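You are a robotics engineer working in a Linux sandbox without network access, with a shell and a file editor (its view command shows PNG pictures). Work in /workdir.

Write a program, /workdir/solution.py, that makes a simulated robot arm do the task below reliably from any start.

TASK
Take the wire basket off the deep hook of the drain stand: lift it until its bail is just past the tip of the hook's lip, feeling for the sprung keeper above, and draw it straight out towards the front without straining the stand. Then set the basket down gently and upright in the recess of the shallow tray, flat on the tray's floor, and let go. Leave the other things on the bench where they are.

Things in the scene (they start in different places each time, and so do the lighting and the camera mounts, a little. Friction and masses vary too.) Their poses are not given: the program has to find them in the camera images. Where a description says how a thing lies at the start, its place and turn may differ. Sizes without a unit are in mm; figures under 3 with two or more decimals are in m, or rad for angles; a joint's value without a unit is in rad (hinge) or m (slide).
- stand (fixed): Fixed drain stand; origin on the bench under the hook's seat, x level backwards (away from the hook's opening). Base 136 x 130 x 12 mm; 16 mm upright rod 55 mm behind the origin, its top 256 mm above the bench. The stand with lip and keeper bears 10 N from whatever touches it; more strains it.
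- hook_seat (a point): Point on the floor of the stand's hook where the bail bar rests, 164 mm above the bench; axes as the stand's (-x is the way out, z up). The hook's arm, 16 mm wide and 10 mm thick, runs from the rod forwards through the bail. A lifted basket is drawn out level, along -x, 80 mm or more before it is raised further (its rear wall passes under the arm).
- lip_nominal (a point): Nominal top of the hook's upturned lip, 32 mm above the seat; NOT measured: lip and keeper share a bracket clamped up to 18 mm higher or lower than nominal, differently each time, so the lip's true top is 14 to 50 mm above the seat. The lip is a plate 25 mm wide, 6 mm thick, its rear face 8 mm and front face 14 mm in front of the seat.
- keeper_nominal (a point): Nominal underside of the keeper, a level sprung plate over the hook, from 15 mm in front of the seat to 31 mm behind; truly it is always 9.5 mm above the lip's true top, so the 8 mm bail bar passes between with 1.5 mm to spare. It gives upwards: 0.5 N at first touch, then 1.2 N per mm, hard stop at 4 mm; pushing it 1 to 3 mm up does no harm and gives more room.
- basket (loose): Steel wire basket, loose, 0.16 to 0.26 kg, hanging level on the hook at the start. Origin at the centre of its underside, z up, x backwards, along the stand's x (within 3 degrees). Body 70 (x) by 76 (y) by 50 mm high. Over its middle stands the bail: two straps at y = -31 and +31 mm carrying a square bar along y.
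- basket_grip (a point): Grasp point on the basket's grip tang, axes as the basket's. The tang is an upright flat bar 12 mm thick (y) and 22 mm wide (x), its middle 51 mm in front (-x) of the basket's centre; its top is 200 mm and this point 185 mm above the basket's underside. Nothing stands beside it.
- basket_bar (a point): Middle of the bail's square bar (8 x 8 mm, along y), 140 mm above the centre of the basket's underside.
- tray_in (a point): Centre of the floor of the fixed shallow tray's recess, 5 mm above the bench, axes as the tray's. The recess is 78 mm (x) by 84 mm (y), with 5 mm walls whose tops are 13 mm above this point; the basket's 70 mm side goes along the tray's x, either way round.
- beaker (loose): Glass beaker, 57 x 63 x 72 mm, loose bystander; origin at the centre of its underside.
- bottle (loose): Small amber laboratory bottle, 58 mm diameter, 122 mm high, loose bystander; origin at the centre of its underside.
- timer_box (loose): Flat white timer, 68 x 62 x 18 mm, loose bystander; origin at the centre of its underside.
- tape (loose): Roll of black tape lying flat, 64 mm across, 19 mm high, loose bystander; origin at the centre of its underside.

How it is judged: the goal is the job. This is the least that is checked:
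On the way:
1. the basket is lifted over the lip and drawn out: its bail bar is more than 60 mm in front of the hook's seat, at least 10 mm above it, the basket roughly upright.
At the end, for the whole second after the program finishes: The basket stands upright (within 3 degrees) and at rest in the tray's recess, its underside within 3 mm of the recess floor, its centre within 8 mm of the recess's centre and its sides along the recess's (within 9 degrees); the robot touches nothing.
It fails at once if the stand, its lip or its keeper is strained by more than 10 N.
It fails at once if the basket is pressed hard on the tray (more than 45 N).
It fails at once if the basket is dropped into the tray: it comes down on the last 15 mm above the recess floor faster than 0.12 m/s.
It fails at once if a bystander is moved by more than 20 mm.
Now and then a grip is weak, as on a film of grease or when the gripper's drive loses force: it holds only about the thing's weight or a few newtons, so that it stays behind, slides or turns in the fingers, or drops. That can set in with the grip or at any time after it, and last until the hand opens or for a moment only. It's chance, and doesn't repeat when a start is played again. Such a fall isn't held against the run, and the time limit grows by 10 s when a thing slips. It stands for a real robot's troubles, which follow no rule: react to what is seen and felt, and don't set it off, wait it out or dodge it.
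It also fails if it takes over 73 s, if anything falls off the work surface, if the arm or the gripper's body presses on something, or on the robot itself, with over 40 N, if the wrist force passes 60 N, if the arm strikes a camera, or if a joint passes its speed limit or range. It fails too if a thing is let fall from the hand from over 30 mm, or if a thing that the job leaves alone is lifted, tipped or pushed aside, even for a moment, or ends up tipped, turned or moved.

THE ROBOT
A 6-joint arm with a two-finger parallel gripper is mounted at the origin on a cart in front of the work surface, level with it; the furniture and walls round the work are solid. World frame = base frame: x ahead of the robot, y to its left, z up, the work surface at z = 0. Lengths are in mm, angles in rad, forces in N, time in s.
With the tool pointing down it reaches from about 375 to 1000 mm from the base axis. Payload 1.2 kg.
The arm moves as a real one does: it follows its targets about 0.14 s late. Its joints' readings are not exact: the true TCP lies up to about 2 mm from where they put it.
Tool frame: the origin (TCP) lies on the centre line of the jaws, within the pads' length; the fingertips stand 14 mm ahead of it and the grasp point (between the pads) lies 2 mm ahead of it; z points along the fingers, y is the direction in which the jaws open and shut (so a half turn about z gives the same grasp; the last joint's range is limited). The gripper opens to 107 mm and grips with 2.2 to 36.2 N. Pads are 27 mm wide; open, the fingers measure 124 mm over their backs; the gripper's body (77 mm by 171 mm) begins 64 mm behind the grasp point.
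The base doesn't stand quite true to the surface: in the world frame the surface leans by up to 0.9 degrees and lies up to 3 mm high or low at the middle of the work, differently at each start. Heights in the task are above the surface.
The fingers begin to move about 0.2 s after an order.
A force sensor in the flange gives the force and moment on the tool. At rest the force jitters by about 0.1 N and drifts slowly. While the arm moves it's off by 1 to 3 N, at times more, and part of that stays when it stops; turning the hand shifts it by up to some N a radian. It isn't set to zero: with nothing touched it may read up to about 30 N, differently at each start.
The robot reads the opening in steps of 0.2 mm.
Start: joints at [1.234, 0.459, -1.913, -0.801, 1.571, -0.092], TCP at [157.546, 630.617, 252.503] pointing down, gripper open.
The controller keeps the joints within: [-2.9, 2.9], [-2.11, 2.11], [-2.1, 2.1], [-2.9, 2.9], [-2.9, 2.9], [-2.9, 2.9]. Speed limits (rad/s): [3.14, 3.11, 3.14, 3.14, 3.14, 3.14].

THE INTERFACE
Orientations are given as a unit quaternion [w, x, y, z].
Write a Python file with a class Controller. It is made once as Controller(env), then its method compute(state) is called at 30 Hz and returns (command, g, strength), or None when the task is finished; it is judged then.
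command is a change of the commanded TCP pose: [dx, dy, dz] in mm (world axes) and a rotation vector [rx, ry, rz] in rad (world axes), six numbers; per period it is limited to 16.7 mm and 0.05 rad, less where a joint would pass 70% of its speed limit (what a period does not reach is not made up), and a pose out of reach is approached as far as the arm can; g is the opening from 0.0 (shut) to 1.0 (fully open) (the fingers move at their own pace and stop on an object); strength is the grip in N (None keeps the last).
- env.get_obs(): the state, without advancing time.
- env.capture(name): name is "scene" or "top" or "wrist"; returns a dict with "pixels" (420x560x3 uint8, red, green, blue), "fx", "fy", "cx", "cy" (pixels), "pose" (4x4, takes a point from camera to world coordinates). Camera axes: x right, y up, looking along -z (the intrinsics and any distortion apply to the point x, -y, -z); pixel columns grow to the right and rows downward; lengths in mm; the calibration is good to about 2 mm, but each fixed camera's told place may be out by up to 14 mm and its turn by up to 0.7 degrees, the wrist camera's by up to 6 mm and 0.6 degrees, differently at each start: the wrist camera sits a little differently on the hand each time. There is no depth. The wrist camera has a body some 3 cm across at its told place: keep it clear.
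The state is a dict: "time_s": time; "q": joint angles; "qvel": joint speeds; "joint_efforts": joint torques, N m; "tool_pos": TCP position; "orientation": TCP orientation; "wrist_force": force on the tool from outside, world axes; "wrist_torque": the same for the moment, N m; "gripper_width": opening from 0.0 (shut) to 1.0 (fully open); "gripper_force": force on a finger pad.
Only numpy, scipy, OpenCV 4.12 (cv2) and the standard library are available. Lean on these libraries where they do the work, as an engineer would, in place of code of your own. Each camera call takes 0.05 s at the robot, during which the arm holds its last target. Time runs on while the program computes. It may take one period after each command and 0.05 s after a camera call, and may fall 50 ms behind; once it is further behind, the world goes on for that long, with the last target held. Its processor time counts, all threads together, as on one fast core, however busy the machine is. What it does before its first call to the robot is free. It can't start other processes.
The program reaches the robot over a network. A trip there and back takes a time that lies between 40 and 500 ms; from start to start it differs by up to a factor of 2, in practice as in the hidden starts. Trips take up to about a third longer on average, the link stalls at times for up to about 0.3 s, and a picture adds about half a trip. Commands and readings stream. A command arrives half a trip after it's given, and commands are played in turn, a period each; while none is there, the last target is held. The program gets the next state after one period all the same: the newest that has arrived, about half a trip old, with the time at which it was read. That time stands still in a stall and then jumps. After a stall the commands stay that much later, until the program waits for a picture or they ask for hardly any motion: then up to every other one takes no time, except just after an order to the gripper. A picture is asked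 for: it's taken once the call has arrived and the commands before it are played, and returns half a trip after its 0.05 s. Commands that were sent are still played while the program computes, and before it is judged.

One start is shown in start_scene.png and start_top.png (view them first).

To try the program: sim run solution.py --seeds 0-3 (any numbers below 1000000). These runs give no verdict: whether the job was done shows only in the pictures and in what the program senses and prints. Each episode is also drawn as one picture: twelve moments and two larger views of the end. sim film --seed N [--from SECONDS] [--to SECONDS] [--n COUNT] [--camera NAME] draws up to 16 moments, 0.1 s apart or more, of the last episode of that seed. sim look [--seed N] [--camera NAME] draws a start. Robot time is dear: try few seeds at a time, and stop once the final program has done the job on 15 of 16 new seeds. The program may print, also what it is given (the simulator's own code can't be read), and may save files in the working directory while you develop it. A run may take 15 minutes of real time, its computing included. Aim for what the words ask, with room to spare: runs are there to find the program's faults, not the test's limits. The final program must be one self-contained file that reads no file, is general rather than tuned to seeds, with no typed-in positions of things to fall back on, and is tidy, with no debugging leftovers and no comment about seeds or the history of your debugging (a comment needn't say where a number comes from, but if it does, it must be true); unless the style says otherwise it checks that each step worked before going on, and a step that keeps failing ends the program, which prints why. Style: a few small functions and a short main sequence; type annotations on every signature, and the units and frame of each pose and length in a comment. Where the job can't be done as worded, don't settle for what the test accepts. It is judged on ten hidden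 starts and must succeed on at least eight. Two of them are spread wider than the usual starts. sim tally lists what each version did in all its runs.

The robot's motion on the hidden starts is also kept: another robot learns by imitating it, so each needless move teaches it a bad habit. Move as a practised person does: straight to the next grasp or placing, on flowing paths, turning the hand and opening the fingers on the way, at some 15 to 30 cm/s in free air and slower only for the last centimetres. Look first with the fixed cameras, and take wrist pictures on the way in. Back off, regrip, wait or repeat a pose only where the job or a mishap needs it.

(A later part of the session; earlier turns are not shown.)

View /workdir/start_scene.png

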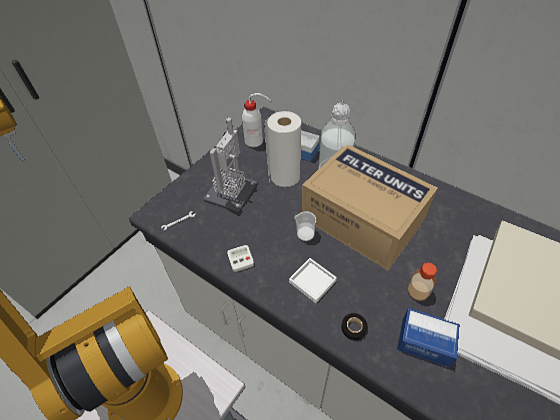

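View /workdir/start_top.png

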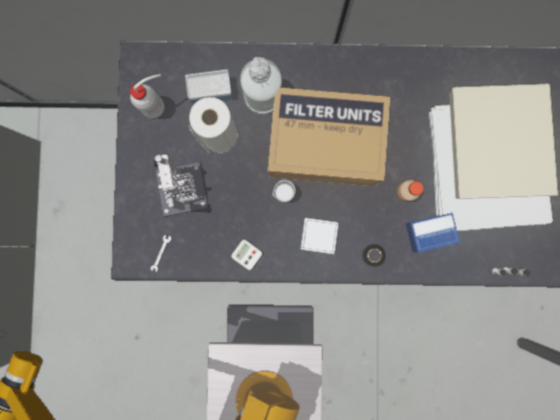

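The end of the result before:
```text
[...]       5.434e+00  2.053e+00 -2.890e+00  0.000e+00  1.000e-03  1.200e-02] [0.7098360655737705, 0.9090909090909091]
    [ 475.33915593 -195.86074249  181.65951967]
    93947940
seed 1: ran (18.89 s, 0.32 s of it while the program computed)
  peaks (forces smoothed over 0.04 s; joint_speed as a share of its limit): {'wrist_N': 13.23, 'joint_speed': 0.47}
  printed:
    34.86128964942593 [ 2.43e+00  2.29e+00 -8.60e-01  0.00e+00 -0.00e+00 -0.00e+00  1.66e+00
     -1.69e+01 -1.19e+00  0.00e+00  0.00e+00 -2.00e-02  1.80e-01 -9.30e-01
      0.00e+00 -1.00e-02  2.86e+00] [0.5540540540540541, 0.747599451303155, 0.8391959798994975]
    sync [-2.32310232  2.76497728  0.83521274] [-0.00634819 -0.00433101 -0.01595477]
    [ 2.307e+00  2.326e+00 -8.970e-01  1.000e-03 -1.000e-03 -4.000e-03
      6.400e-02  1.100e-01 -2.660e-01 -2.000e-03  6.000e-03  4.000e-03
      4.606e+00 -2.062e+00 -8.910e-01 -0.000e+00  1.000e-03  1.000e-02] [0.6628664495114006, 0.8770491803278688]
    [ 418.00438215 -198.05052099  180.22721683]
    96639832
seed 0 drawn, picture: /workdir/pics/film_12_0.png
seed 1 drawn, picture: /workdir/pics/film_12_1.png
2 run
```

```bash
cd /workdir; python3 trace.py data/r_93947940.pkl close,lift,creep,hold,draw0,draw 2; python3 trace.py data/r_93947940.pkl down2,down3,rest,open,up 2
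```

```bash
cd /workdir; python3 trace.py data/r_96639832.pkl close,lift,creep,hold,draw0,draw,carry 2; python3 trace.py data/r_96639832.pkl down2,down3,rest,open,up 2
```

View /workdir/pics/film_12_0.png

```text
close   5.17 [ 516.10  146.26  225.61] [  6.93  -1.84 -17.80] [ 0.00  0.00  0.00] [ 0.00  0.00  0.00] 48.2 0.0
close   5.24 [ 519.04  144.79  218.13] [  3.99  -0.36 -10.33] [ 0.99  0.86  0.57] [ 0.08 -0.08  0.05] 48.2 0.0
close   5.30 [ 520.90  144.12  213.00] [ 2.13  0.30 -5.20] [ 1.30  1.58 -0.29] [ 0.13 -0.17  0.12] 48.2 0.0
close   5.37 [ 522.16  143.86  209.30] [ 0.86  0.57 -1.50] [ 0.62  1.88  0.48] [ 0.09 -0.05  0.04] 48.2 0.0
close   5.44 [ 522.79  143.89  207.80] [ 0.24  0.53  0.01] [ 0.15  1.75  0.85] [ 0.07 -0.01  0.03] 48.2 0.0
close   5.51 [ 523.01  143.99  207.66] [ 0.02  0.43  0.14] [ 0.36  1.57  0.83] [ 0.09 -0.09  0.06] 46.7 0.0
close   5.58 [ 523.15  144.04  207.62] [-0.12  0.39  0.18] [ 0.51  1.75  0.42] [ 0.03  0.02  0.08] 36.7 0.0
close   5.64 [ 523.20  144.06  207.60] [-0.18  0.37  0.21] [ 0.41  1.73  0.60] [ 0.03 -0.02  0.03] 23.6 0.0
close   5.70 [ 523.23  144.14  207.58] [-0.20  0.28  0.23] [ 0.44  0.70  1.57] [ 1.69 -1.12  1.51] 11.9 20.6
close   5.78 [ 523.29  144.04  207.57] [-0.27  0.39  0.24] [ 0.66  1.99  1.28] [ 0.63 -0.12  0.32] 11.9 36.0
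close   5.84 [ 523.30  144.03  207.57] [-0.28  0.40  0.24] [ 0.68  1.95  1.11] [ 0.81  0.05  0.46] 11.9 36.0
close   5.91 [ 523.30  144.02  207.57] [-0.27  0.41  0.24] [ 0.33  2.32  1.03] [ 0.97  0.11  0.49] 11.9 36.0
close   5.97 [ 523.31  143.99  207.57] [-0.28  0.44  0.24] [ 0.42  2.23  1.18] [ 1.00 -0.04  0.53] 11.9 36.0
close   6.04 [ 523.32  143.96  207.56] [-0.29  0.47  0.24] [ 0.59  2.11  1.07] [ 1.08 -0.10  0.59] 11.9 36.0
close   6.11 [ 523.33  143.92  207.57] [-0.30  0.50  0.24] [ 0.46  2.13  1.19] [ 1.07 -0.17  0.59] 11.9 36.0
close   6.17 [ 523.34  143.90  207.57] [-0.31  0.53  0.24] [ 0.48  2.25  1.01] [ 1.05 -0.15  0.54] 11.9 36.0
close   6.24 [ 523.34  143.88  207.56] [-0.31  0.55  0.24] [ 0.34  2.63  0.80] [ 1.07 -0.15  0.62] 11.9 36.0
close   6.31 [ 523.34  143.87  207.57] [-0.32  0.56  0.24] [ 0.34  2.25  0.76] [ 1.08 -0.09  0.57] 11.9 36.0
lift    6.37 [ 523.35  143.86  207.57] [-0.21  0.54  2.23] [ 0.39  2.23  0.98] [ 1.13 -0.02  0.64] 11.9 36.0
lift    6.44 [ 523.35  143.86  207.56] [-0.01  0.51  5.57] [ 0.38  2.46  0.89] [ 1.15 -0.04  0.66] 11.9 36.0
lift    6.51 [ 523.34  143.86  207.57] [ 0.19  0.47  8.89] [ 0.34  2.20  1.00] [ 1.11 -0.02  0.58] 11.9 36.0
lift    6.58 [ 523.35  143.84  207.57] [  0.38   0.45  12.22] [ 0.44  2.22  0.62] [ 1.11 -0.05  0.54] 11.9 36.0
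lift    6.64 [ 523.17  143.71  208.01] [  0.76   0.55  15.11] [ 0.68  1.65 -1.74] [ 0.63  2.70  0.01] 11.9 36.0
lift    6.71 [ 523.08  143.58  209.92] [  1.04   0.64  16.52] [ 0.95  2.09 -1.85] [ 0.64  2.44  0.13] 11.9 36.0
lift    6.78 [ 523.44  143.56  213.10] [  0.88   0.62  16.67] [ 0.18  1.58 -2.20] [ 0.64  2.55  0.06] 11.9 36.0
lift    6.84 [ 523.81  143.57  216.77] [  0.71   0.58  16.32] [ 0.65  1.69 -1.83] [ 0.63  2.46  0.09] 11.9 36.0
lift    6.91 [ 524.10  143.55  220.47] [  0.62   0.56  15.95] [-0.12  2.33 -1.33] [ 0.61  2.39  0.12] 11.9 36.0
lift    6.97 [ 524.33  143.54  224.02] [  0.55   0.54  15.35] [ 0.41  1.89 -1.57] [ 0.60  2.44  0.10] 11.9 36.0
creep   7.04 [ 524.54  143.51  227.42] [  0.36   0.57  12.32] [ 0.45  1.55 -1.76] [ 0.53  2.44  0.06] 11.9 36.0
creep   7.11 [ 524.74  143.47  230.76] [ 0.15  0.61  9.25] [ 0.09  2.42 -1.69] [ 0.64  2.45  0.12] 11.9 36.0
creep   7.17 [ 524.94  143.43  234.06] [-0.04  0.65  6.21] [ 0.17  2.37 -1.65] [ 0.60  2.39  0.06] 11.9 36.0
creep   7.23 [ 525.13  143.43  236.63] [-0.24  0.65  3.91] [ 0.73  2.61 -1.89] [ 0.71  2.19  0.07] 11.9 36.0
creep   7.31 [ 525.28  143.44  238.62] [-0.39  0.64  2.19] [ 0.97  1.77 -1.97] [ 0.61  2.23  0.10] 11.9 36.0
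creep   7.38 [ 525.25  143.43  239.34] [-0.36  0.65  1.73] [ 1.10  1.74 -2.09] [ 0.56  2.32  0.08] 11.9 36.0
creep   7.44 [ 525.20  143.43  239.61] [-0.30  0.65  1.73] [ 0.44  1.74 -2.26] [ 0.53  2.40  0.05] 11.9 36.0
creep   7.50 [ 525.18  143.42  239.78] [-0.28  0.65  1.82] [ 0.79  1.44 -2.07] [ 0.52  2.37  0.06] 11.9 36.0
creep   7.58 [ 525.17  143.43  240.06] [-0.28  0.65  1.81] [ 0.88  1.87 -2.24] [ 0.62  2.33  0.11] 11.9 36.0
creep   7.64 [ 525.18  143.44  240.37] [-0.29  0.64  1.77] [ 0.91  1.87 -2.16] [ 0.59  2.29  0.12] 11.9 36.0
creep   7.71 [ 525.19  143.44  240.69] [-0.30  0.64  1.71] [ 0.72  1.97 -2.13] [ 0.61  2.31  0.12] 11.9 36.0
creep   7.78 [ 525.20  143.44  241.02] [-0.31  0.64  1.65] [ 0.88  2.05 -2.19] [ 0.65  2.27  0.11] 11.9 36.0
creep   7.84 [ 525.20  143.44  241.32] [-0.32  0.63  1.62] [ 1.04  1.92 -2.05] [ 0.54  2.28  0.08] 11.9 36.0
creep   7.91 [ 525.21  143.45  241.61] [-0.32  0.63  1.60] [ 0.85  2.03 -2.05] [ 0.73  2.27  0.12] 11.9 36.0
creep   7.97 [ 525.21  143.45  241.85] [-0.32  0.63  1.62] [ 0.78  1.84 -2.17] [ 0.54  2.32  0.09] 11.9 36.0
creep   8.03 [ 525.21  143.45  242.12] [-0.32  0.63  1.62] [ 0.69  1.65 -2.17] [ 0.59  2.32  0.11] 11.9 36.0
creep   8.10 [ 525.21  143.44  242.40] [-0.33  0.64  1.61] [ 1.15  2.30 -1.83] [ 0.67  2.21  0.15] 11.9 36.0
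creep   8.18 [ 525.22  143.45  242.69] [-0.33  0.63  1.58] [ 1.03  2.07 -2.54] [ 0.62  2.68  0.03] 11.9 36.0
creep   8.23 [ 525.20  143.46  242.85] [-0.31  0.62  1.69] [ 1.10  1.89 -2.63] [ 0.70  2.97  0.06] 11.9 36.0
creep   8.30 [ 525.19  143.46  243.05] [-0.30  0.62  1.75] [ 1.21  1.81 -3.16] [ 0.86  3.10  0.09] 11.9 36.0
creep   8.38 [ 525.19  143.46  243.32] [-0.30  0.62  1.75] [ 1.05  1.59 -3.68] [ 0.83  3.30  0.09] 11.9 36.0
creep   8.44 [ 525.18  143.46  243.58] [-0.30  0.62  1.76] [ 0.62  1.75 -3.51] [ 0.84  3.49  0.05] 11.9 36.0
creep   8.50 [ 525.17  143.46  243.80] [-0.29  0.62  1.80] [ 1.24  1.86 -3.82] [ 0.99  3.74  0.07] 11.9 36.0
creep   8.57 [ 525.17  143.46  244.10] [-0.29  0.62  1.77] [ 1.09  1.52 -4.29] [ 0.95  3.92  0.03] 11.9 36.0
creep   8.64 [ 525.17  143.46  244.36] [-0.29  0.62  1.78] [ 0.85  1.35 -4.55] [ 1.07  4.24  0.05] 11.9 36.0
creep   8.71 [ 525.17  143.47  244.62] [-0.29  0.61  1.78] [ 1.17  1.32 -4.63] [ 1.16  4.48  0.04] 11.9 36.0
creep   8.78 [ 525.17  143.45  244.88] [-0.29  0.63  1.79] [ 1.79  1.55 -5.20] [ 1.26  4.66  0.04] 11.9 36.0
creep   8.84 [ 525.17  143.45  245.15] [-0.29  0.63  1.66] [ 1.19  1.68 -5.37] [ 1.37  4.95  0.12] 11.9 36.0
hold    8.90 [ 525.17  143.45  245.38] [-0.30  0.63  1.43] [ 1.07  1.58 -5.81] [ 1.38  5.12  0.07] 11.9 36.0
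hold    8.97 [ 525.17  143.45  245.68] [-0.29  0.63  1.13] [ 1.33  1.07 -5.89] [ 1.37  5.39  0.00] 11.9 36.0
hold    9.04 [ 525.17  143.44  245.93] [-0.30  0.64  0.87] [ 1.15  1.40 -6.11] [ 1.30  5.60 -0.09] 11.9 36.0
hold    9.10 [ 525.18  143.44  246.11] [-0.30  0.64  0.69] [ 1.08  1.53 -6.46] [ 1.36  5.78 -0.11] 11.9 36.0
hold    9.17 [ 525.17  143.45  246.22] [-0.30  0.63  0.58] [ 1.23  1.30 -6.56] [ 1.34  5.89 -0.05] 11.9 36.0
hold    9.24 [ 525.17  143.45  246.28] [-0.30  0.63  0.52] [ 1.12  1.31 -6.68] [ 1.35  5.88 -0.12] 11.9 36.0
hold    9.31 [ 525.18  143.45  246.31] [-0.30  0.64  0.49] [ 1.24  1.04 -6.63] [ 1.36  5.91 -0.10] 11.9 36.0
hold    9.37 [ 525.18  143.45  246.34] [-0.30  0.63  0.47] [ 1.47  1.19 -6.84] [ 1.32  6.02 -0.14] 11.9 36.0
hold    9.44 [ 525.18  143.45  246.37] [-0.30  0.63  0.44] [ 1.05  1.35 -6.37] [ 1.39  6.06 -0.12] 11.9 36.0
hold    9.51 [ 525.18  143.44  246.39] [-0.31  0.64  0.41] [ 1.29  1.40 -6.94] [ 1.37  6.13 -0.10] 11.9 36.0
hold    9.57 [ 525.18  143.45  246.41] [-0.30  0.63  0.40] [ 1.23  1.25 -6.89] [ 1.28  6.21 -0.16] 11.9 36.0
hold    9.64 [ 525.18  143.45  246.42] [-0.30  0.63  0.39] [ 1.43  1.11 -6.85] [ 1.28  6.19 -0.17] 11.9 36.0
draw0   9.71 [ 525.18  143.45  246.43] [-1.09  0.78  0.32] [ 1.25  1.34 -6.96] [ 1.37  6.23 -0.14] 11.9 36.0
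draw0   9.78 [ 525.18  143.45  246.44] [-1.87  0.93  0.25] [ 0.99  1.15 -6.67] [ 1.39  6.33 -0.15] 11.9 36.0
draw0   9.83 [ 525.19  143.44  246.45] [-2.66  1.08  0.18] [ 1.03  1.09 -6.70] [ 1.41  6.35 -0.08] 11.9 36.0
draw0   9.91 [ 525.18  143.44  246.49] [-3.44  1.22  0.09] [ 0.94  1.23 -6.97] [ 1.54  6.56 -0.10] 11.9 36.0
draw0   9.97 [ 525.05  143.42  246.63] [-4.10  1.39 -0.12] [ 0.91  1.58 -7.31] [ 2.28  6.03  0.32] 11.9 36.0
draw0  10.04 [ 524.37  143.42  246.58] [-4.20  1.54 -0.13] [ 1.05  1.88 -6.97] [ 2.27  6.23  0.26] 11.9 36.0
draw0  10.11 [ 523.55  143.51  246.51] [-4.16  1.60 -0.11] [ 1.23  1.78 -6.64] [ 2.18  6.22  0.29] 11.9 36.0
draw0  10.18 [ 522.70  143.69  246.45] [-4.10  1.56 -0.11] [ 1.61  1.89 -6.62] [ 2.02  6.02  0.25] 11.9 36.0
draw0  10.24 [ 521.87  143.89  246.39] [-4.05  1.50 -0.11] [ 1.24  1.83 -6.31] [ 1.92  5.96  0.27] 11.9 36.0
draw0  10.31 [ 521.05  144.10  246.31] [-4.02  1.44 -0.09] [ 1.55  1.18 -6.69] [ 1.90  5.96  0.19] 11.9 36.0
draw0  10.38 [ 520.25  144.31  246.23] [-4.00  1.38 -0.07] [ 1.60  1.49 -6.28] [ 1.86  5.88  0.28] 11.9 36.0
draw0  10.44 [ 519.45  144.49  246.15] [-3.98  1.34 -0.05] [ 1.39  2.18 -6.13] [ 1.97  5.76  0.31] 11.9 36.0
draw0  10.51 [ 518.65  144.67  246.08] [-3.60  1.24 -0.01] [ 1.57  1.81 -6.11] [ 2.05  5.70  0.29] 11.9 36.0
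draw   10.57 [ 517.87  144.83  246.02] [-5.57  1.59  0.05] [ 1.26  1.68 -5.92] [ 2.04  5.62  0.35] 11.9 36.0
draw   10.63 [ 517.18  144.97  245.96] [-10.25   2.46   0.09] [ 1.82  1.38 -5.79] [ 2.00  5.58  0.38] 11.9 36.0
draw   10.71 [ 516.30  145.13  245.89] [-16.98   3.71   0.14] [ 1.57  1.56 -5.81] [ 2.02  5.52  0.36] 11.9 36.0
draw   10.78 [ 515.49  145.27  245.80] [-24.04   5.03   0.20] [ 1.48  1.60 -5.51] [ 1.99  5.10  0.31] 11.9 36.0
draw   10.84 [ 513.55  145.57  245.52] [-29.96   6.19   0.46] [ 1.90  1.43 -5.82] [ 1.82  4.48  0.34] 11.9 36.0
draw   10.91 [ 509.44  146.25  245.24] [-33.71   6.98   0.71] [ 2.88  1.27 -5.49] [ 1.68  4.25  0.37] 11.9 36.0
draw   10.97 [ 503.20  147.37  245.27] [-35.34   7.32   0.67] [ 1.53  1.36 -3.34] [ 1.72  4.44  0.33] 11.9 36.0
draw   11.04 [ 495.99  148.70  245.96] [-36.00   7.46  -0.05] [ 1.24  1.25 -1.16] [ 0.68  1.78  0.13] 11.9 36.0
draw   11.11 [ 488.48  150.32  246.47] [-36.35   7.30  -0.58] [ 0.68  0.85 -2.22] [ 0.56  2.23  0.06] 11.9 36.0
draw   11.18 [ 480.69  151.87  246.63] [-36.42   7.22  -0.77] [-0.45  2.01 -2.22] [ 0.45  2.40  0.08] 11.9 36.0
draw   11.24 [ 472.85  153.36  246.61] [-33.51   6.64  -0.77] [ 0.54  2.18 -1.92] [ 0.45  2.46  0.12] 11.9 36.0
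down2  13.91 [ 474.62 -197.19  226.87] [  0.73   1.33 -26.21] [ 0.00  0.00  0.00] [ 0.00  0.00  0.00] 11.9 36.0
down2  13.97 [ 475.07 -196.81  217.58] [  0.29   0.95 -18.92] [-0.78  0.77  1.59] [ 0.04  0.12  0.09] 11.9 36.0
down2  14.04 [ 475.30 -196.56  209.94] [  0.05   0.70 -13.28] [ 0.37  1.37 -0.61] [ 0.01  0.13  0.09] 11.9 36.0
down2  14.11 [ 475.38 -196.44  204.66] [ -0.03   0.58 -10.00] [ 0.50  0.86 -0.10] [ 0.03  0.27  0.06] 11.9 36.0
down2  14.18 [ 475.48 -196.44  201.67] [-0.14  0.58 -9.01] [ 0.26  1.10 -0.13] [ 0.04  0.03  0.09] 11.9 36.0
down2  14.24 [ 475.66 -196.53  199.74] [-0.31  0.67 -9.08] [ 0.37  0.63 -0.07] [ 0.00  0.00  0.03] 11.9 36.0
down2  14.31 [ 475.75 -196.59  197.99] [-0.41  0.72 -9.33] [ 0.36  0.83  0.13] [ 0.07  0.01  0.05] 11.9 36.0
down2  14.38 [ 475.78 -196.60  196.08] [-0.43  0.74 -9.42] [ 0.55  0.23  0.21] [-0.04 -0.08  0.02] 11.9 36.0
down3  14.44 [ 475.76 -196.59  194.01] [-0.42  0.72 -7.55] [ 0.67  0.67 -0.69] [-0.02 -0.07 -0.05] 11.9 36.0
down3  14.50 [ 475.74 -196.56  192.14] [-0.40  0.70 -6.08] [ 0.67  1.01  0.22] [ 0.03  0.02  0.05] 11.9 36.0
down3  14.57 [ 475.72 -196.54  189.75] [-0.38  0.68 -4.09] [ 0.46  0.31  0.03] [-0.02  0.03  0.00] 11.9 36.0
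down3  14.64 [ 475.67 -196.50  187.87] [-0.33  0.64 -2.61] [ 0.50  0.18 -0.78] [-0.05  0.03 -0.02] 11.9 36.0
down3  14.71 [ 475.62 -196.47  186.69] [-0.28  0.61 -1.83] [ 0.57  0.68 -0.50] [ 0.10  0.12  0.10] 11.9 36.0
down3  14.78 [ 475.64 -196.49  186.06] [-0.30  0.63 -1.60] [ 0.74  0.62 -0.26] [ 0.04 -0.05  0.11] 11.9 36.0
down3  14.84 [ 475.68 -196.51  185.67] [-0.34  0.65 -1.61] [ 0.40  0.55 -0.46] [ 0.01  0.02 -0.02] 11.9 36.0
down3  14.91 [ 475.70 -196.53  185.31] [-0.36  0.66 -1.65] [ 0.39  0.54 -0.45] [ 0.04 -0.03  0.11] 11.9 36.0
down3  14.97 [ 475.70 -196.52  184.96] [-0.36  0.66 -1.70] [ 0.45  0.56 -0.06] [ 0.12  0.00  0.05] 11.9 36.0
down3  15.04 [ 475.69 -196.52  184.49] [-0.35  0.66 -1.63] [ 0.22  0.62 -0.41] [ 0.08 -0.03 -0.00] 11.9 36.0
down3  15.11 [ 475.69 -196.52  184.06] [-0.35  0.65 -1.60] [ 0.56  0.83 -0.24] [-0.00 -0.05  0.02] 11.9 36.0
down3  15.18 [ 475.67 -196.51  183.62] [-0.33  0.65 -1.56] [ 0.34  0.69  0.10] [-0.07  0.06  0.02] 11.9 36.0
down3  15.24 [ 475.67 -196.50  183.20] [-0.33  0.64 -1.54] [ 0.74  0.76 -0.16] [-0.02 -0.04  0.03] 11.9 36.0
down3  15.31 [ 475.66 -196.50  182.78] [-0.32  0.64 -1.52] [ 0.24  0.45  0.03] [-0.18 -0.08 -0.03] 11.9 36.0
rest   15.38 [ 475.65 -196.48  182.58] [-0.32  0.62 -1.52] [ 0.01 -0.02  3.07] [ 0.19 -2.37 -0.28] 11.9 36.0
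rest   15.44 [ 475.73 -196.47  182.46] [-0.39  0.61 -1.40] [-0.62 -0.10  4.63] [ 0.76 -3.16 -0.19] 11.9 36.0
rest   15.51 [ 475.77 -196.43  182.30] [-0.43  0.57 -1.24] [-1.09 -0.47  6.77] [ 0.90 -4.68 -0.38] 11.9 36.0
rest   15.57 [ 475.81 -196.40  182.15] [-0.47  0.54 -1.09] [-1.58 -0.78  9.58] [ 1.14 -6.29 -0.50] 11.9 36.0
rest   15.64 [ 475.85 -196.38  182.08] [-0.51  0.52 -1.02] [-1.45 -0.71  9.87] [ 1.31 -6.84 -0.47] 11.9 36.0
rest   15.71 [ 475.88 -196.37  182.07] [-0.54  0.51 -1.01] [-1.47 -0.32 10.31] [ 1.38 -6.81 -0.44] 11.9 36.0
rest   15.78 [ 475.87 -196.37  182.07] [-0.53  0.51 -1.01] [-1.77 -0.55 10.13] [ 1.34 -6.86 -0.44] 11.9 36.0
rest   15.84 [ 475.87 -196.36  182.06] [-0.53  0.50 -1.00] [-1.69 -0.44 10.27] [ 1.32 -6.86 -0.48] 11.9 36.0
rest   15.91 [ 475.87 -196.36  182.06] [-0.53  0.50 -1.00] [-1.83 -0.32 10.45] [ 1.21 -6.90 -0.46] 11.9 36.0
open   15.97 [ 475.87 -196.37  182.07] [-0.53  0.51 -1.01] [-1.60 -0.56 10.47] [ 1.23 -6.83 -0.55] 11.9 36.0
open   16.04 [ 475.87 -196.37  182.06] [-0.53  0.50 -1.00] [-1.73 -0.82 10.51] [ 1.29 -6.87 -0.38] 11.9 36.0
open   16.11 [ 475.87 -196.36  182.06] [-0.53  0.50 -1.00] [-1.78 -0.71 10.27] [ 1.30 -6.86 -0.46] 11.9 36.0
open   16.18 [ 475.87 -196.37  182.06] [-0.53  0.51 -1.00] [-1.78 -0.60 10.65] [ 1.27 -6.87 -0.51] 11.9 36.0
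open   16.24 [ 475.87 -196.37  182.06] [-0.53  0.51 -1.01] [-1.89 -0.69 10.62] [ 1.26 -6.92 -0.51] 11.9 36.0
open   16.31 [ 475.87 -196.37  182.06] [-0.53  0.51 -1.00] [-1.77 -0.90 10.55] [ 1.32 -6.89 -0.48] 11.9 36.0
open   16.38 [ 476.05 -196.63  181.35] [-0.71  0.77 -0.29] [ 0.25  0.02  1.61] [ 0.38 -2.47  0.00] 17.7 0.0
open   16.44 [ 475.85 -196.50  180.77] [-0.51  0.64  0.29] [ 0.13  0.21  1.74] [ 0.44 -2.41  0.07] 29.6 0.0
open   16.51 [ 475.78 -196.47  180.48] [-0.44  0.61  0.58] [ 0.69  0.73  1.79] [ 0.42 -2.47  0.03] 42.2 0.0
open   16.57 [ 475.75 -196.47  180.41] [-0.42  0.61  0.64] [ 0.68  0.64  1.78] [ 0.41 -2.47  0.08] 46.7 0.0
open   16.64 [ 475.75 -196.49  180.42] [-0.41  0.63  0.64] [ 0.67  0.73  1.98] [ 0.44 -2.50  0.04] 47.9 0.0
up     16.71 [ 475.75 -196.49  180.41] [-1.08  0.50  2.52] [ 0.97  0.73  2.00] [ 0.43 -2.44  0.05] 48.0 0.0
up     16.77 [ 475.75 -196.49  180.41] [-2.65  0.21  6.92] [ 0.62  0.40  1.78] [ 0.37 -2.51  0.04] 48.2 0.0
up     16.84 [ 475.74 -196.50  180.41] [-5.10 -0.25 13.81] [ 0.94  0.68  1.71] [ 0.47 -2.46  0.07] 48.2 0.0
up     16.91 [ 475.75 -196.50  180.41] [-8.35 -0.86 22.89] [ 0.94  0.57  1.93] [ 0.46 -2.44  0.01] 48.2 0.0
up     16.98 [ 475.31 -196.31  181.00] [-11.27  -1.67  31.70] [ 0.52  0.54  1.36] [ 0.38 -2.45 -0.00] 48.2 0.0
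up     17.04 [ 473.98 -196.29  183.81] [-13.23  -2.32  38.07] [ 0.64  0.12  2.14] [ 0.48 -2.47  0.03] 48.2 0.0
up     17.11 [ 471.98 -196.63  189.40] [-13.86  -2.47  39.84] [ 0.76  1.09  2.60] [ 0.43 -2.47  0.07] 48.2 0.0
up     17.18 [ 469.34 -197.28  197.46] [-13.07  -2.16  36.97] [ 0.54  0.94  1.75] [ 0.38 -2.43 -0.00] 48.2 0.0
up     17.24 [ 466.31 -198.08  206.83] [-11.06  -1.56  30.47] [ 0.72 -0.02  1.82] [ 0.44 -2.36 -0.05] 48.2 0.0
```

```text
close   5.33 [ 573.71  281.26  218.13] [  6.15   1.67 -14.19] [ 0.00  0.00  0.00] [ 0.00  0.00  0.00] 48.2 0.0
close   5.39 [ 576.61  281.51  211.29] [ 3.24  1.42 -7.35] [ 0.27  0.00 -1.52] [-0.02  0.01  0.13] 48.2 0.0
close   5.46 [ 578.42  281.88  206.53] [ 1.44  1.04 -2.59] [ 0.88  0.06 -0.85] [ 0.04  0.09  0.16] 48.2 0.0
close   5.53 [ 579.33  282.18  204.26] [ 0.53  0.75 -0.32] [ 1.14  0.13 -0.42] [ 0.11  0.20  0.12] 48.2 0.0
close   5.59 [ 579.78  282.36  203.86] [ 0.08  0.57  0.08] [ 0.85  0.46 -0.60] [ 0.05  0.12  0.17] 48.2 0.0
close   5.66 [ 580.04  282.46  203.94] [-0.18  0.47 -0.00] [ 0.36  0.31 -0.19] [ 0.12  0.11  0.15] 43.5 0.0
close   5.72 [ 580.15  282.49  203.94] [-0.29  0.44 -0.00] [ 0.42  0.26 -0.30] [ 0.02  0.19  0.10] 32.0 0.0
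close   5.79 [ 580.21  282.47  203.94] [-0.35  0.46 -0.01] [ 0.40  0.12 -0.52] [ 0.01  0.13  0.06] 18.6 0.0
close   5.86 [ 580.21  282.53  203.94] [-0.35  0.40 -0.01] [ 0.63  0.06 -0.47] [-0.28  0.13  0.11] 11.9 36.0
close   5.92 [ 580.22  282.50  203.94] [-0.36  0.43 -0.01] [ 0.15  0.51 -0.50] [ 0.54  0.62  0.56] 11.9 36.0
close   5.99 [ 580.21  282.50  203.93] [-0.35  0.43  0.00] [-0.14  0.51 -0.41] [ 0.52  0.59  0.49] 11.9 36.0
close   6.06 [ 580.22  282.49  203.94] [-0.36  0.44 -0.00] [ 0.14  0.38 -0.48] [ 0.65  0.70  0.53] 11.9 36.0
close   6.12 [ 580.22  282.48  203.94] [-0.37  0.45 -0.00] [ 0.27  0.69 -0.36] [ 0.90  0.79  0.66] 11.9 36.0
close   6.19 [ 580.25  282.43  203.93] [-0.40  0.49  0.00] [ 0.21  0.62 -0.45] [ 0.79  0.60  0.64] 11.9 36.0
close   6.26 [ 580.28  282.40  203.94] [-0.42  0.53 -0.00] [-0.06  0.82 -0.31] [ 0.91  0.59  0.66] 11.9 36.0
close   6.33 [ 580.30  282.38  203.91] [-0.44  0.55  0.03] [-0.01  0.60  0.39] [ 0.99  0.28  0.65] 11.9 36.0
close   6.39 [ 580.34  282.36  203.90] [-0.48  0.57  0.04] [-0.33  0.56  0.86] [ 1.01  0.16  0.62] 11.9 36.0
close   6.46 [ 580.36  282.34  203.89] [-0.50  0.58  0.04] [-0.67  0.58  1.15] [ 1.07  0.04  0.65] 11.9 36.0
lift    6.53 [ 580.39  282.33  203.88] [-0.41  0.64  2.05] [-0.16  0.19  1.27] [ 1.06 -0.21  0.65] 11.9 36.0
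lift    6.59 [ 580.41  282.32  203.87] [-0.23  0.72  5.38] [-0.30  0.45  1.50] [ 1.12 -0.38  0.51] 11.9 36.0
lift    6.66 [ 580.43  282.32  203.87] [-0.06  0.80  8.72] [-0.58  0.35  1.49] [ 1.07 -0.37  0.57] 11.9 36.0
lift    6.72 [ 580.57  282.35  203.96] [  0.00   0.85  11.95] [ 0.35  0.29 -1.30] [ 0.15  1.27  0.38] 11.9 36.0
lift    6.79 [ 580.40  282.16  204.62] [  0.37   1.11  14.61] [ 0.52  0.31 -3.56] [-1.09  2.72  0.05] 11.9 36.0
lift    6.86 [ 580.41  282.13  206.50] [  0.56   1.22  16.06] [ 0.84  1.15 -3.70] [-1.03  3.08  0.09] 11.9 36.0
lift    6.92 [ 580.68  282.23  209.68] [  0.49   1.20  16.21] [ 0.26  0.70 -3.58] [-0.96  2.66  0.10] 11.9 36.0
lift    6.99 [ 580.98  282.34  213.51] [  0.39   1.16  15.70] [ 1.02  0.31 -3.39] [-0.93  2.73  0.12] 11.9 36.0
lift    7.06 [ 581.26  282.44  217.41] [  0.31   1.13  15.13] [ 0.97  0.02 -3.71] [-0.97  2.62  0.20] 11.9 36.0
lift    7.12 [ 581.49  282.53  221.12] [  0.26   1.11  14.40] [ 0.30  0.82 -2.54] [-0.97  2.69  0.17] 11.9 36.0
creep   7.19 [ 581.68  282.61  224.62] [  0.08   1.03  11.30] [ 0.14  0.54 -3.53] [-0.95  2.72  0.12] 11.9 36.0
creep   7.26 [ 581.87  282.70  228.01] [-0.10  0.95  8.19] [ 0.51 -0.15 -3.53] [-0.88  2.76  0.17] 11.9 36.0
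creep   7.33 [ 582.07  282.78  231.28] [-0.30  0.86  5.18] [ 0.34 -0.23 -2.86] [-0.90  2.73  0.15] 11.9 36.0
creep   7.39 [ 582.27  282.87  233.79] [-0.50  0.77  2.94] [ 0.50 -0.38 -2.97] [-0.85  2.55  0.19] 11.9 36.0
creep   7.46 [ 582.33  282.90  235.09] [-0.56  0.74  1.91] [ 0.69  0.05 -2.66] [-0.79  2.68  0.17] 11.9 36.0
creep   7.53 [ 582.27  282.88  235.58] [-0.51  0.76  1.68] [ 0.24  0.32 -3.44] [-0.88  2.79  0.18] 11.9 36.0
creep   7.59 [ 582.23  282.87  235.81] [-0.46  0.77  1.72] [ 0.34  0.18 -3.35] [-0.91  2.82  0.18] 11.9 36.0
creep   7.66 [ 582.22  282.87  236.02] [-0.45  0.77  1.77] [ 0.09  0.13 -3.00] [-0.99  2.78  0.06] 11.9 36.0
creep   7.72 [ 582.22  282.88  236.31] [-0.45  0.77  1.75] [ 0.83  0.21 -3.32] [-0.95  2.72  0.15] 11.9 36.0
creep   7.79 [ 582.23  282.88  236.63] [-0.46  0.76  1.70] [ 0.51 -0.01 -3.01] [-0.97  2.73  0.12] 11.9 36.0
creep   7.86 [ 582.24  282.88  236.97] [-0.47  0.76  1.63] [ 0.82  0.16 -3.29] [-0.98  2.83  0.17] 11.9 36.0
creep   7.92 [ 582.25  282.89  237.28] [-0.48  0.75  1.58] [ 0.58  0.03 -3.13] [-0.99  2.74  0.16] 11.9 36.0
creep   7.99 [ 582.25  282.90  237.58] [-0.48  0.75  1.55] [ 1.00  0.23 -2.71] [-0.97  2.70  0.14] 11.9 36.0
creep   8.06 [ 582.25  282.90  237.86] [-0.48  0.75  1.54] [ 0.49  0.49 -2.84] [-0.91  2.73  0.17] 11.9 36.0
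creep   8.12 [ 582.25  282.89  238.14] [-0.48  0.75  1.52] [ 1.22  0.13 -3.00] [-0.95  2.78  0.14] 11.9 36.0
creep   8.19 [ 582.25  282.90  238.40] [-0.49  0.74  1.52] [ 0.79  0.57 -3.15] [-0.93  2.74  0.17] 11.9 36.0
creep   8.26 [ 582.26  282.89  238.68] [-0.49  0.75  1.52] [ 0.74  0.10 -3.10] [-0.95  2.71  0.09] 11.9 36.0
creep   8.32 [ 582.26  282.89  238.94] [-0.49  0.75  1.52] [ 0.79  0.35 -2.98] [-0.97  2.75  0.14] 11.9 36.0
creep   8.39 [ 582.26  282.90  239.21] [-0.49  0.74  1.52] [ 0.85 -0.01 -2.95] [-0.90  2.73  0.16] 11.9 36.0
creep   8.46 [ 582.25  282.89  239.42] [-0.48  0.75  1.57] [ 0.77  0.22 -3.76] [-1.22  3.15  0.09] 11.9 36.0
creep   8.53 [ 582.23  282.89  239.58] [-0.46  0.75  1.68] [ 0.80  0.35 -4.21] [-1.33  3.37  0.15] 11.9 36.0
creep   8.59 [ 582.23  282.88  239.80] [-0.46  0.76  1.73] [ 0.94  0.36 -4.34] [-1.36  3.56  0.16] 11.9 36.0
creep   8.66 [ 582.23  282.88  240.04] [-0.46  0.75  1.75] [ 0.69  0.29 -4.70] [-1.48  3.71  0.15] 11.9 36.0
creep   8.72 [ 582.22  282.88  240.30] [-0.45  0.75  1.76] [ 1.08  0.45 -4.98] [-1.51  3.96  0.13] 11.9 36.0
creep   8.79 [ 582.22  282.88  240.56] [-0.45  0.76  1.77] [ 1.09  0.65 -5.21] [-1.63  4.09  0.08] 11.9 36.0
creep   8.86 [ 582.22  282.88  240.82] [-0.45  0.75  1.78] [ 0.82  0.24 -5.47] [-1.80  4.28  0.09] 11.9 36.0
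creep   8.93 [ 582.22  282.88  241.07] [-0.45  0.76  1.79] [ 0.65  0.45 -5.80] [-1.89  4.54  0.03] 11.9 36.0
hold    8.99 [ 582.22  282.88  241.34] [-0.44  0.75  1.66] [ 1.08  0.55 -6.24] [-2.08  4.72 -0.05] 11.9 36.0
hold    9.06 [ 582.21  282.90  241.59] [-0.44  0.74  1.40] [ 1.20  0.21 -6.57] [-2.35  4.71 -0.07] 11.9 36.0
hold    9.12 [ 582.21  282.90  241.86] [-0.44  0.73  1.13] [ 0.99  0.37 -6.73] [-2.64  4.98 -0.13] 11.9 36.0
hold    9.19 [ 582.22  282.90  242.10] [-0.44  0.74  0.89] [ 1.44  0.10 -6.80] [-2.77  5.16 -0.18] 11.9 36.0
hold    9.26 [ 582.21  282.91  242.26] [-0.44  0.73  0.73] [ 1.43  0.24 -6.91] [-2.82  5.22 -0.27] 11.9 36.0
hold    9.32 [ 582.21  282.92  242.34] [-0.43  0.72  0.66] [ 1.27  0.21 -7.14] [-2.92  5.36 -0.24] 11.9 36.0
hold    9.39 [ 582.21  282.93  242.39] [-0.44  0.71  0.60] [ 1.35  0.23 -7.35] [-3.02  5.37 -0.31] 11.9 36.0
hold    9.46 [ 582.21  282.92  242.43] [-0.44  0.71  0.56] [ 1.53  0.03 -7.75] [-3.08  5.33 -0.34] 11.9 36.0
hold    9.53 [ 582.21  282.92  242.47] [-0.44  0.71  0.52] [ 1.32 -0.11 -7.47] [-3.19  5.48 -0.34] 11.9 36.0
hold    9.59 [ 582.21  282.93  242.50] [-0.44  0.71  0.49] [ 1.46  0.05 -7.39] [-3.34  5.55 -0.42] 11.9 36.0
hold    9.66 [ 582.21  282.93  242.52] [-0.44  0.71  0.47] [ 1.07 -0.14 -7.23] [-3.37  5.54 -0.38] 11.9 36.0
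hold    9.72 [ 582.21  282.93  242.55] [-0.44  0.71  0.45] [ 1.65 -0.22 -7.49] [-3.44  5.59 -0.42] 11.9 36.0
draw0   9.79 [ 582.21  282.93  242.56] [-0.81  0.56  0.41] [ 1.50 -0.06 -7.37] [-3.44  5.65 -0.41] 11.9 36.0
draw0   9.86 [ 582.21  282.94  242.56] [-1.55  0.25  0.35] [ 1.30  0.07 -7.43] [-3.53  5.65 -0.50] 11.9 36.0
draw0   9.93 [ 582.21  282.93  242.58] [-2.29 -0.04  0.28] [ 1.28 -0.02 -7.33] [-3.58  5.65 -0.54] 11.9 36.0
draw0   9.99 [ 582.21  282.94  242.64] [-3.03 -0.34  0.16] [ 1.09 -0.14 -7.78] [-3.61  5.80 -0.47] 11.9 36.0
draw0  10.06 [ 581.96  282.89  242.78] [-3.52 -0.59 -0.03] [ 1.69  0.50 -7.53] [-2.85  5.77 -0.14] 11.9 36.0
draw0  10.12 [ 581.33  282.73  242.70] [-3.63 -0.73 -0.01] [ 1.66  0.57 -7.14] [-2.59  5.76 -0.02] 11.9 36.0
draw0  10.19 [ 580.54  282.46  242.65] [-3.58 -0.75 -0.01] [ 1.83  0.91 -7.23] [-2.48  5.78  0.10] 11.9 36.0
draw0  10.26 [ 579.78  282.17  242.64] [-3.56 -0.76 -0.06] [ 1.97  0.51 -7.36] [-2.46  5.75  0.08] 11.9 36.0
draw0  10.32 [ 579.02  281.89  242.60] [-3.55 -0.78 -0.07] [ 1.91  0.21 -7.20] [-2.51  5.75  0.07] 11.9 36.0
draw0  10.39 [ 578.26  281.61  242.53] [-3.53 -0.80 -0.05] [ 1.68  0.43 -7.45] [-2.43  5.71  0.07] 11.9 36.0
draw0  10.46 [ 577.51  281.32  242.45] [-3.51 -0.80 -0.03] [ 1.78  0.68 -7.05] [-2.38  5.65  0.13] 11.9 36.0
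draw0  10.53 [ 576.76  281.05  242.37] [-3.50 -0.83 -0.01] [ 1.50  0.47 -7.06] [-2.38  5.54  0.01] 11.9 36.0
draw0  10.59 [ 576.00  280.77  242.29] [-3.49 -0.84  0.02] [ 1.85  0.69 -7.23] [-2.38  5.51  0.08] 11.9 36.0
draw   10.66 [ 575.26  280.48  242.23] [-3.76 -0.96  0.08] [ 1.60  0.66 -6.83] [-2.30  5.41  0.04] 11.9 36.0
draw   10.72 [ 574.50  280.20  242.16] [-6.84 -2.22  0.15] [ 1.65  0.38 -7.27] [-2.34  5.34  0.09] 11.9 36.0
draw   10.79 [ 573.76  279.93  242.11] [-12.41  -4.48   0.20] [ 1.70  0.63 -6.67] [-2.26  5.37  0.08] 11.9 36.0
draw   10.86 [ 573.03  279.65  242.03] [-19.10  -7.18   0.30] [ 2.03  0.95 -6.39] [-2.14  4.92  0.01] 11.9 36.0
draw   10.93 [ 571.38  279.00  241.63] [-24.88  -9.51   0.70] [ 2.35  0.66 -6.22] [-1.88  4.20  0.04] 11.9 36.0
draw   10.99 [ 567.77  277.50  241.20] [-28.70 -10.98   1.14] [ 2.35  0.30 -5.54] [-1.67  3.98  0.11] 11.9 36.0
draw   11.06 [ 562.15  275.17  241.24] [-30.50 -11.62   1.11] [-0.37  0.36 -2.90] [-1.16  3.38  0.01] 11.9 36.0
draw   11.12 [ 555.61  272.53  242.04] [-31.38 -11.96   0.32] [ 1.37  0.54 -3.37] [-0.76  2.03  0.07] 11.9 36.0
draw   11.19 [ 548.60  269.72  242.74] [-31.80 -12.13  -0.37] [ 0.60  0.75 -2.27] [-0.89  2.51  0.17] 11.9 36.0
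draw   11.26 [ 541.31  266.80  243.10] [-31.94 -12.19  -0.72] [ 1.54  0.66 -2.62] [-0.99  2.69  0.15] 11.9 36.0
draw   11.32 [ 533.94  263.84  243.23] [-31.99 -12.21  -0.85] [ 0.93  1.45 -3.03] [-0.95  2.72  0.09] 11.9 36.0
carry  11.39 [ 526.54  260.87  243.25] [-29.20 -12.13  -0.75] [ 1.63  0.02 -3.78] [-0.93  2.71  0.12] 11.9 36.0
carry  11.46 [ 519.13  257.89  243.26] [-28.55 -18.31  -0.04] [ 1.34  0.09 -3.16] [-0.93  2.80  0.11] 11.9 36.0
carry  11.53 [ 511.75  254.94  243.29] [-27.35 -27.74   1.00] [ 0.84 -0.65 -3.85] [-1.17  3.16  0.13] 11.9 36.0
carry  11.59 [ 505.28  252.18  243.53] [-27.04 -40.39   2.14] [ 0.01  0.87 -3.02] [-0.36  2.75  0.30] 11.9 36.0
carry  11.66 [ 499.09  247.80  243.40] [-26.49 -52.37   3.73] [ 0.60  0.31 -3.18] [ 0.22  2.64  0.59] 11.9 36.0
carry  11.72 [ 492.62  239.92  243.58] [-25.14 -61.06   5.03] [ 0.53  0.16 -2.92] [ 0.26  2.89  0.52] 11.9 36.0
carry  11.79 [ 486.34  228.56  244.42] [-23.61 -66.41   5.66] [ 1.63  1.68 -3.11] [ 0.10  3.04  0.41] 11.9 36.0
carry  11.86 [ 480.37  214.42  245.83] [-22.06 -68.94   5.72] [ 0.00  1.11 -2.10] [-0.29  2.95  0.35] 11.9 36.0
carry  11.93 [ 474.83  198.79  247.52] [-20.69 -70.02   5.46] [ 1.58  0.53 -1.91] [-0.43  2.94  0.27] 11.9 36.0
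carry  11.99 [ 469.71  182.51  249.19] [-19.57 -70.58   5.22] [ 2.24 -1.02 -3.37] [-0.35  2.99  0.16] 11.9 36.0
carry  12.06 [ 464.93  165.94  250.75] [-18.60 -70.95   5.06] [ 1.82  0.88 -3.13] [-0.30  3.09  0.12] 11.9 36.0
carry  12.12 [ 460.43  149.25  252.24] [-17.73 -71.10   4.94] [ 2.43  0.71 -4.09] [-0.22  3.00  0.12] 11.9 36.0
carry  12.19 [ 456.17  132.47  253.66] [-16.94 -71.28   4.86] [ 0.36  1.45 -1.83] [-0.13  3.07  0.12] 11.9 36.0
carry  12.26 [ 452.13  115.65  255.08] [-16.23 -71.45   4.75] [ 1.55  1.96 -2.94] [-0.03  3.10  0.21] 11.9 36.0
carry  12.32 [ 448.28   98.78  256.46] [-15.56 -71.58   4.63] [ 2.76 -0.48 -3.74] [ 0.08  3.11  0.12] 11.9 36.0
carry  12.39 [ 444.60   81.89  257.83] [-14.92 -71.74   4.48] [ 2.71 -0.41 -2.96] [ 0.20  3.07  0.21] 11.9 36.0
carry  12.46 [ 441.08   64.96  259.17] [-14.28 -71.85   4.30] [ 1.79  0.84 -2.27] [ 0.34  3.05  0.10] 11.9 36.0
carry  12.53 [ 437.72   48.00  260.47] [-13.66 -72.01   4.11] [ 1.23  0.31 -1.96] [ 0.44  3.00  0.18] 11.9 36.0
carry  12.59 [ 434.51   31.01  261.74] [-13.03 -72.17   3.87] [ 2.92  1.61 -2.89] [ 0.67  3.07  0.18] 11.9 36.0
carry  12.66 [ 431.44   13.99  262.96] [-12.35 -72.25   3.60] [ 2.04 -0.20 -1.77] [ 0.68  3.14  0.13] 11.9 36.0
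carry  12.72 [428.56  -3.06 264.12] [-11.67 -72.39   3.30] [ 1.29 -1.20 -1.86] [ 0.90  3.19  0.16] 11.9 36.0
carry  12.79 [426.02 -20.18 265.17] [-11.12 -72.57   2.99] [ 1.75 -0.70 -2.39] [ 0.93  2.86  0.21] 11.9 36.0
carry  12.86 [423.45 -37.31 266.22] [-10.27 -72.71   2.54] [ 2.18  0.16 -3.51] [ 1.13  3.04  0.16] 11.9 36.0
carry  12.93 [420.93 -54.43 267.16] [ -9.13 -72.84   2.00] [ 4.08  0.18 -1.25] [ 1.01  2.56  0.09] 11.9 36.0
carry  12.99 [418.26 -71.45 267.90] [ -7.36 -72.19   1.39] [ 3.42 -1.36 -2.75] [ 1.35  3.44  0.31] 11.9 36.0
carry  13.06 [416.15 -88.58 269.04] [ -5.61 -69.25   0.09] [ 1.96  0.51 -3.04] [ 1.48  3.05  0.08] 11.9 36.0
carry  13.12 [ 414.43 -105.81  269.96] [ -3.72 -64.20  -1.27] [ 3.11  1.38 -1.85] [ 1.55  3.00  0.22] 11.9 36.0
carry  13.19 [ 413.01 -122.91  270.48] [ -1.66 -56.94  -2.48] [ 2.18  0.39 -2.35] [ 1.32  3.08  0.07] 11.9 36.0
carry  13.26 [ 411.99 -139.12  270.62] [  0.32 -47.99  -3.45] [ 3.63  0.54 -3.61] [ 1.13  2.97 -0.13] 11.9 36.0
carry  13.32 [ 411.42 -153.71  270.45] [  1.99 -38.46  -4.14] [ 3.44  0.25 -3.57] [ 1.16  2.90 -0.17] 11.9 36.0
carry  13.39 [ 411.32 -166.27  270.00] [  2.74 -28.11  -4.19] [ 2.26  0.19 -3.68] [ 1.12  3.05 -0.20] 11.9 36.0
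down2  14.28 [ 417.80 -197.87  224.03] [  0.22  -0.18 -24.80] [ 0.00  0.00  0.00] [ 0.00  0.00  0.00] 11.9 36.0
down2  14.34 [ 418.08 -198.22  214.93] [ -0.06   0.16 -17.70] [-0.22  0.13 -0.32] [ 0.05  0.18  0.08] 11.9 36.0
down2  14.41 [ 418.18 -198.38  207.55] [ -0.16   0.33 -12.33] [ 0.12  0.82 -1.15] [ 0.15  0.28 -0.02] 11.9 36.0
down2  14.47 [ 418.20 -198.45  202.57] [-0.19  0.40 -9.34] [-0.23  1.12 -1.61] [ 0.11  0.33  0.00] 11.9 36.0
down2  14.54 [ 418.33 -198.55  199.61] [-0.32  0.50 -8.38] [ 0.38  0.75 -0.87] [ 0.09  0.14 -0.10] 11.9 36.0
down2  14.61 [ 418.49 -198.66  197.60] [-0.47  0.61 -8.37] [ 0.48  0.63 -0.64] [ 0.05 -0.07 -0.07] 11.9 36.0
down2  14.68 [ 418.57 -198.72  195.77] [-0.56  0.67 -8.54] [ 0.74  0.49 -0.89] [ 0.07  0.01 -0.01] 11.9 36.0
down2  14.74 [ 418.60 -198.75  193.82] [-0.59  0.70 -8.59] [ 0.26 -0.05 -0.18] [ 0.15  0.01 -0.03] 11.9 36.0
down3  14.81 [ 418.58 -198.74  191.75] [-0.57  0.69 -6.92] [ 0.48  0.10 -1.00] [ 0.04  0.04 -0.04] 11.9 36.0
down3  14.88 [ 418.54 -198.73  189.62] [-0.54  0.68 -5.20] [ 0.50  0.22 -0.42] [ 0.12  0.01 -0.07] 11.9 36.0
down3  14.94 [ 418.52 -198.73  187.53] [-0.51  0.67 -3.50] [-0.29  0.20 -0.96] [ 0.05  0.07 -0.09] 11.9 36.0
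down3  15.01 [ 418.45 -198.68  185.83] [-0.44  0.63 -2.20] [ 0.29 -0.44 -0.60] [ 0.04  0.21  0.06] 11.9 36.0
down3  15.07 [ 418.42 -198.67  184.80] [-0.42  0.62 -1.58] [ 0.49  0.19 -0.72] [ 0.09  0.07 -0.05] 11.9 36.0
down3  15.14 [ 418.45 -198.70  184.24] [-0.44  0.64 -1.41] [ 0.25 -0.23 -0.50] [ 0.11  0.05  0.01] 11.9 36.0
down3  15.21 [ 418.48 -198.72  183.86] [-0.48  0.67 -1.43] [ 0.05 -0.29 -0.84] [-0.01  0.01  0.02] 11.9 36.0
down3  15.28 [ 418.49 -198.72  183.48] [-0.48  0.67 -1.46] [-0.05  0.35 -0.95] [ 0.04  0.00 -0.03] 11.9 36.0
down3  15.34 [ 418.50 -198.64  183.15] [-0.49  0.59 -1.53] [ 0.19  0.51  2.42] [-0.21 -1.78  0.20] 11.9 36.0
rest   15.41 [ 418.51 -198.58  183.11] [-0.50  0.53 -1.49] [-0.09  0.73  5.94] [-0.56 -3.26  0.36] 11.9 36.0
rest   15.47 [ 418.52 -198.53  183.08] [-0.51  0.48 -1.45] [-0.44  1.17  9.68] [-0.56 -4.93  0.65] 11.9 36.0
rest   15.54 [ 418.52 -198.46  183.05] [-0.52  0.41 -1.42] [-0.60  1.58 12.43] [-0.99 -6.21  0.74] 11.9 36.0
rest   15.61 [ 418.54 -198.44  183.04] [-0.53  0.39 -1.42] [-0.77  1.92 13.67] [-0.98 -6.49  0.76] 11.9 36.0
rest   15.68 [ 418.54 -198.42  183.04] [-0.53  0.37 -1.41] [-0.97  1.75 14.39] [-0.97 -6.68  0.86] 11.9 36.0
rest   15.74 [ 418.54 -198.43  183.03] [-0.53  0.38 -1.41] [-0.98  2.00 14.51] [-0.96 -6.81  0.86] 11.9 36.0
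rest   15.81 [ 418.54 -198.42  183.03] [-0.53  0.37 -1.40] [-0.87  2.17 14.75] [-0.94 -6.82  0.85] 11.9 36.0
rest   15.88 [ 418.54 -198.42  183.03] [-0.54  0.37 -1.41] [-0.89  1.89 14.59] [-1.00 -6.83  0.91] 11.9 36.0
rest   15.94 [ 418.54 -198.42  183.03] [-0.54  0.37 -1.41] [-0.90  1.87 14.81] [-0.91 -6.82  0.89] 11.9 36.0
open   16.01 [ 418.54 -198.42  183.03] [-0.53  0.37 -1.40] [-1.06  1.85 14.71] [-0.97 -6.77  0.84] 11.9 36.0
open   16.07 [ 418.54 -198.42  183.03] [-0.54  0.37 -1.40] [-0.91  2.04 14.62] [-0.97 -6.79  0.92] 11.9 36.0
open   16.14 [ 418.54 -198.41  183.03] [-0.53  0.36 -1.41] [-1.05  2.00 14.52] [-0.92 -6.77  0.88] 11.9 36.0
open   16.21 [ 418.54 -198.42  183.03] [-0.54  0.37 -1.40] [-1.07  1.74 14.54] [-0.94 -6.85  0.86] 11.9 36.0
open   16.27 [ 418.54 -198.42  183.03] [-0.54  0.37 -1.41] [-0.96  1.86 14.72] [-0.98 -6.79  0.88] 11.9 36.0
open   16.34 [ 419.03 -198.90  182.33] [-1.02  0.84 -0.71] [ 0.50 -0.25  1.95] [-0.74 -3.09 -0.02] 16.4 0.0
open   16.41 [ 418.83 -198.81  181.62] [-0.82  0.76  0.00] [ 0.13 -0.13  1.81] [-0.57 -2.80 -0.02] 28.1 0.0
open   16.48 [ 418.69 -198.75  181.24] [-0.68  0.70  0.38] [ 0.11 -0.05  1.58] [-0.64 -2.77  0.03] 41.0 0.0
open   16.54 [ 418.65 -198.75  181.12] [-0.64  0.70  0.51] [ 0.06 -0.09  1.94] [-0.57 -2.80 -0.04] 46.4 0.0
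open   16.61 [ 418.63 -198.76  181.11] [-0.63  0.71  0.52] [ 0.16  0.04  1.79] [-0.51 -2.75  0.00] 47.7 0.0
up     16.68 [ 418.62 -198.77  181.10] [-0.84  0.77  1.15] [ 0.10 -0.03  1.58] [-0.66 -2.80  0.03] 48.0 0.0
up     16.74 [ 418.60 -198.77  181.10] [-1.95  1.03  4.28] [ 0.43  0.14  1.95] [-0.60 -2.79  0.03] 48.2 0.0
up     16.81 [ 418.60 -198.78  181.09] [-3.98  1.50  9.91] [ 0.16  0.25  1.89] [-0.60 -2.75 -0.01] 48.2 0.0
up     16.88 [ 418.57 -198.78  181.08] [-6.89  2.17 18.05] [ 0.12 -0.11  1.74] [-0.57 -2.79  0.02] 48.2 0.0
up     16.94 [ 418.09 -198.66  181.54] [-9.81  2.83 26.96] [ 0.52  0.00  1.93] [-0.60 -2.87  0.05] 48.2 0.0
up     17.01 [ 416.78 -198.32  184.03] [-11.89   3.26  33.84] [ 0.58 -0.17  1.23] [-0.74 -2.84  0.03] 48.2 0.0
up     17.07 [ 414.83 -197.83  189.24] [-12.99   3.46  37.05] [ 0.44 -0.07  0.23] [-0.62 -2.92 -0.03] 48.2 0.0
up     17.14 [ 412.26 -197.28  196.97] [-12.68   3.42  35.59] [ 0.22  0.67  0.81] [-0.55 -2.80 -0.03] 48.2 0.0
up     17.21 [ 409.30 -196.68  206.19] [-11.18   3.16  30.41] [-0.05  1.07  0.36] [-0.65 -2.97 -0.00] 48.2 0.0
up     17.27 [ 406.21 -196.05  215.67] [-8.55  2.63 22.21] [ 0.12 -0.48  1.34] [-0.68 -2.87  0.02] 48.2 0.0
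```

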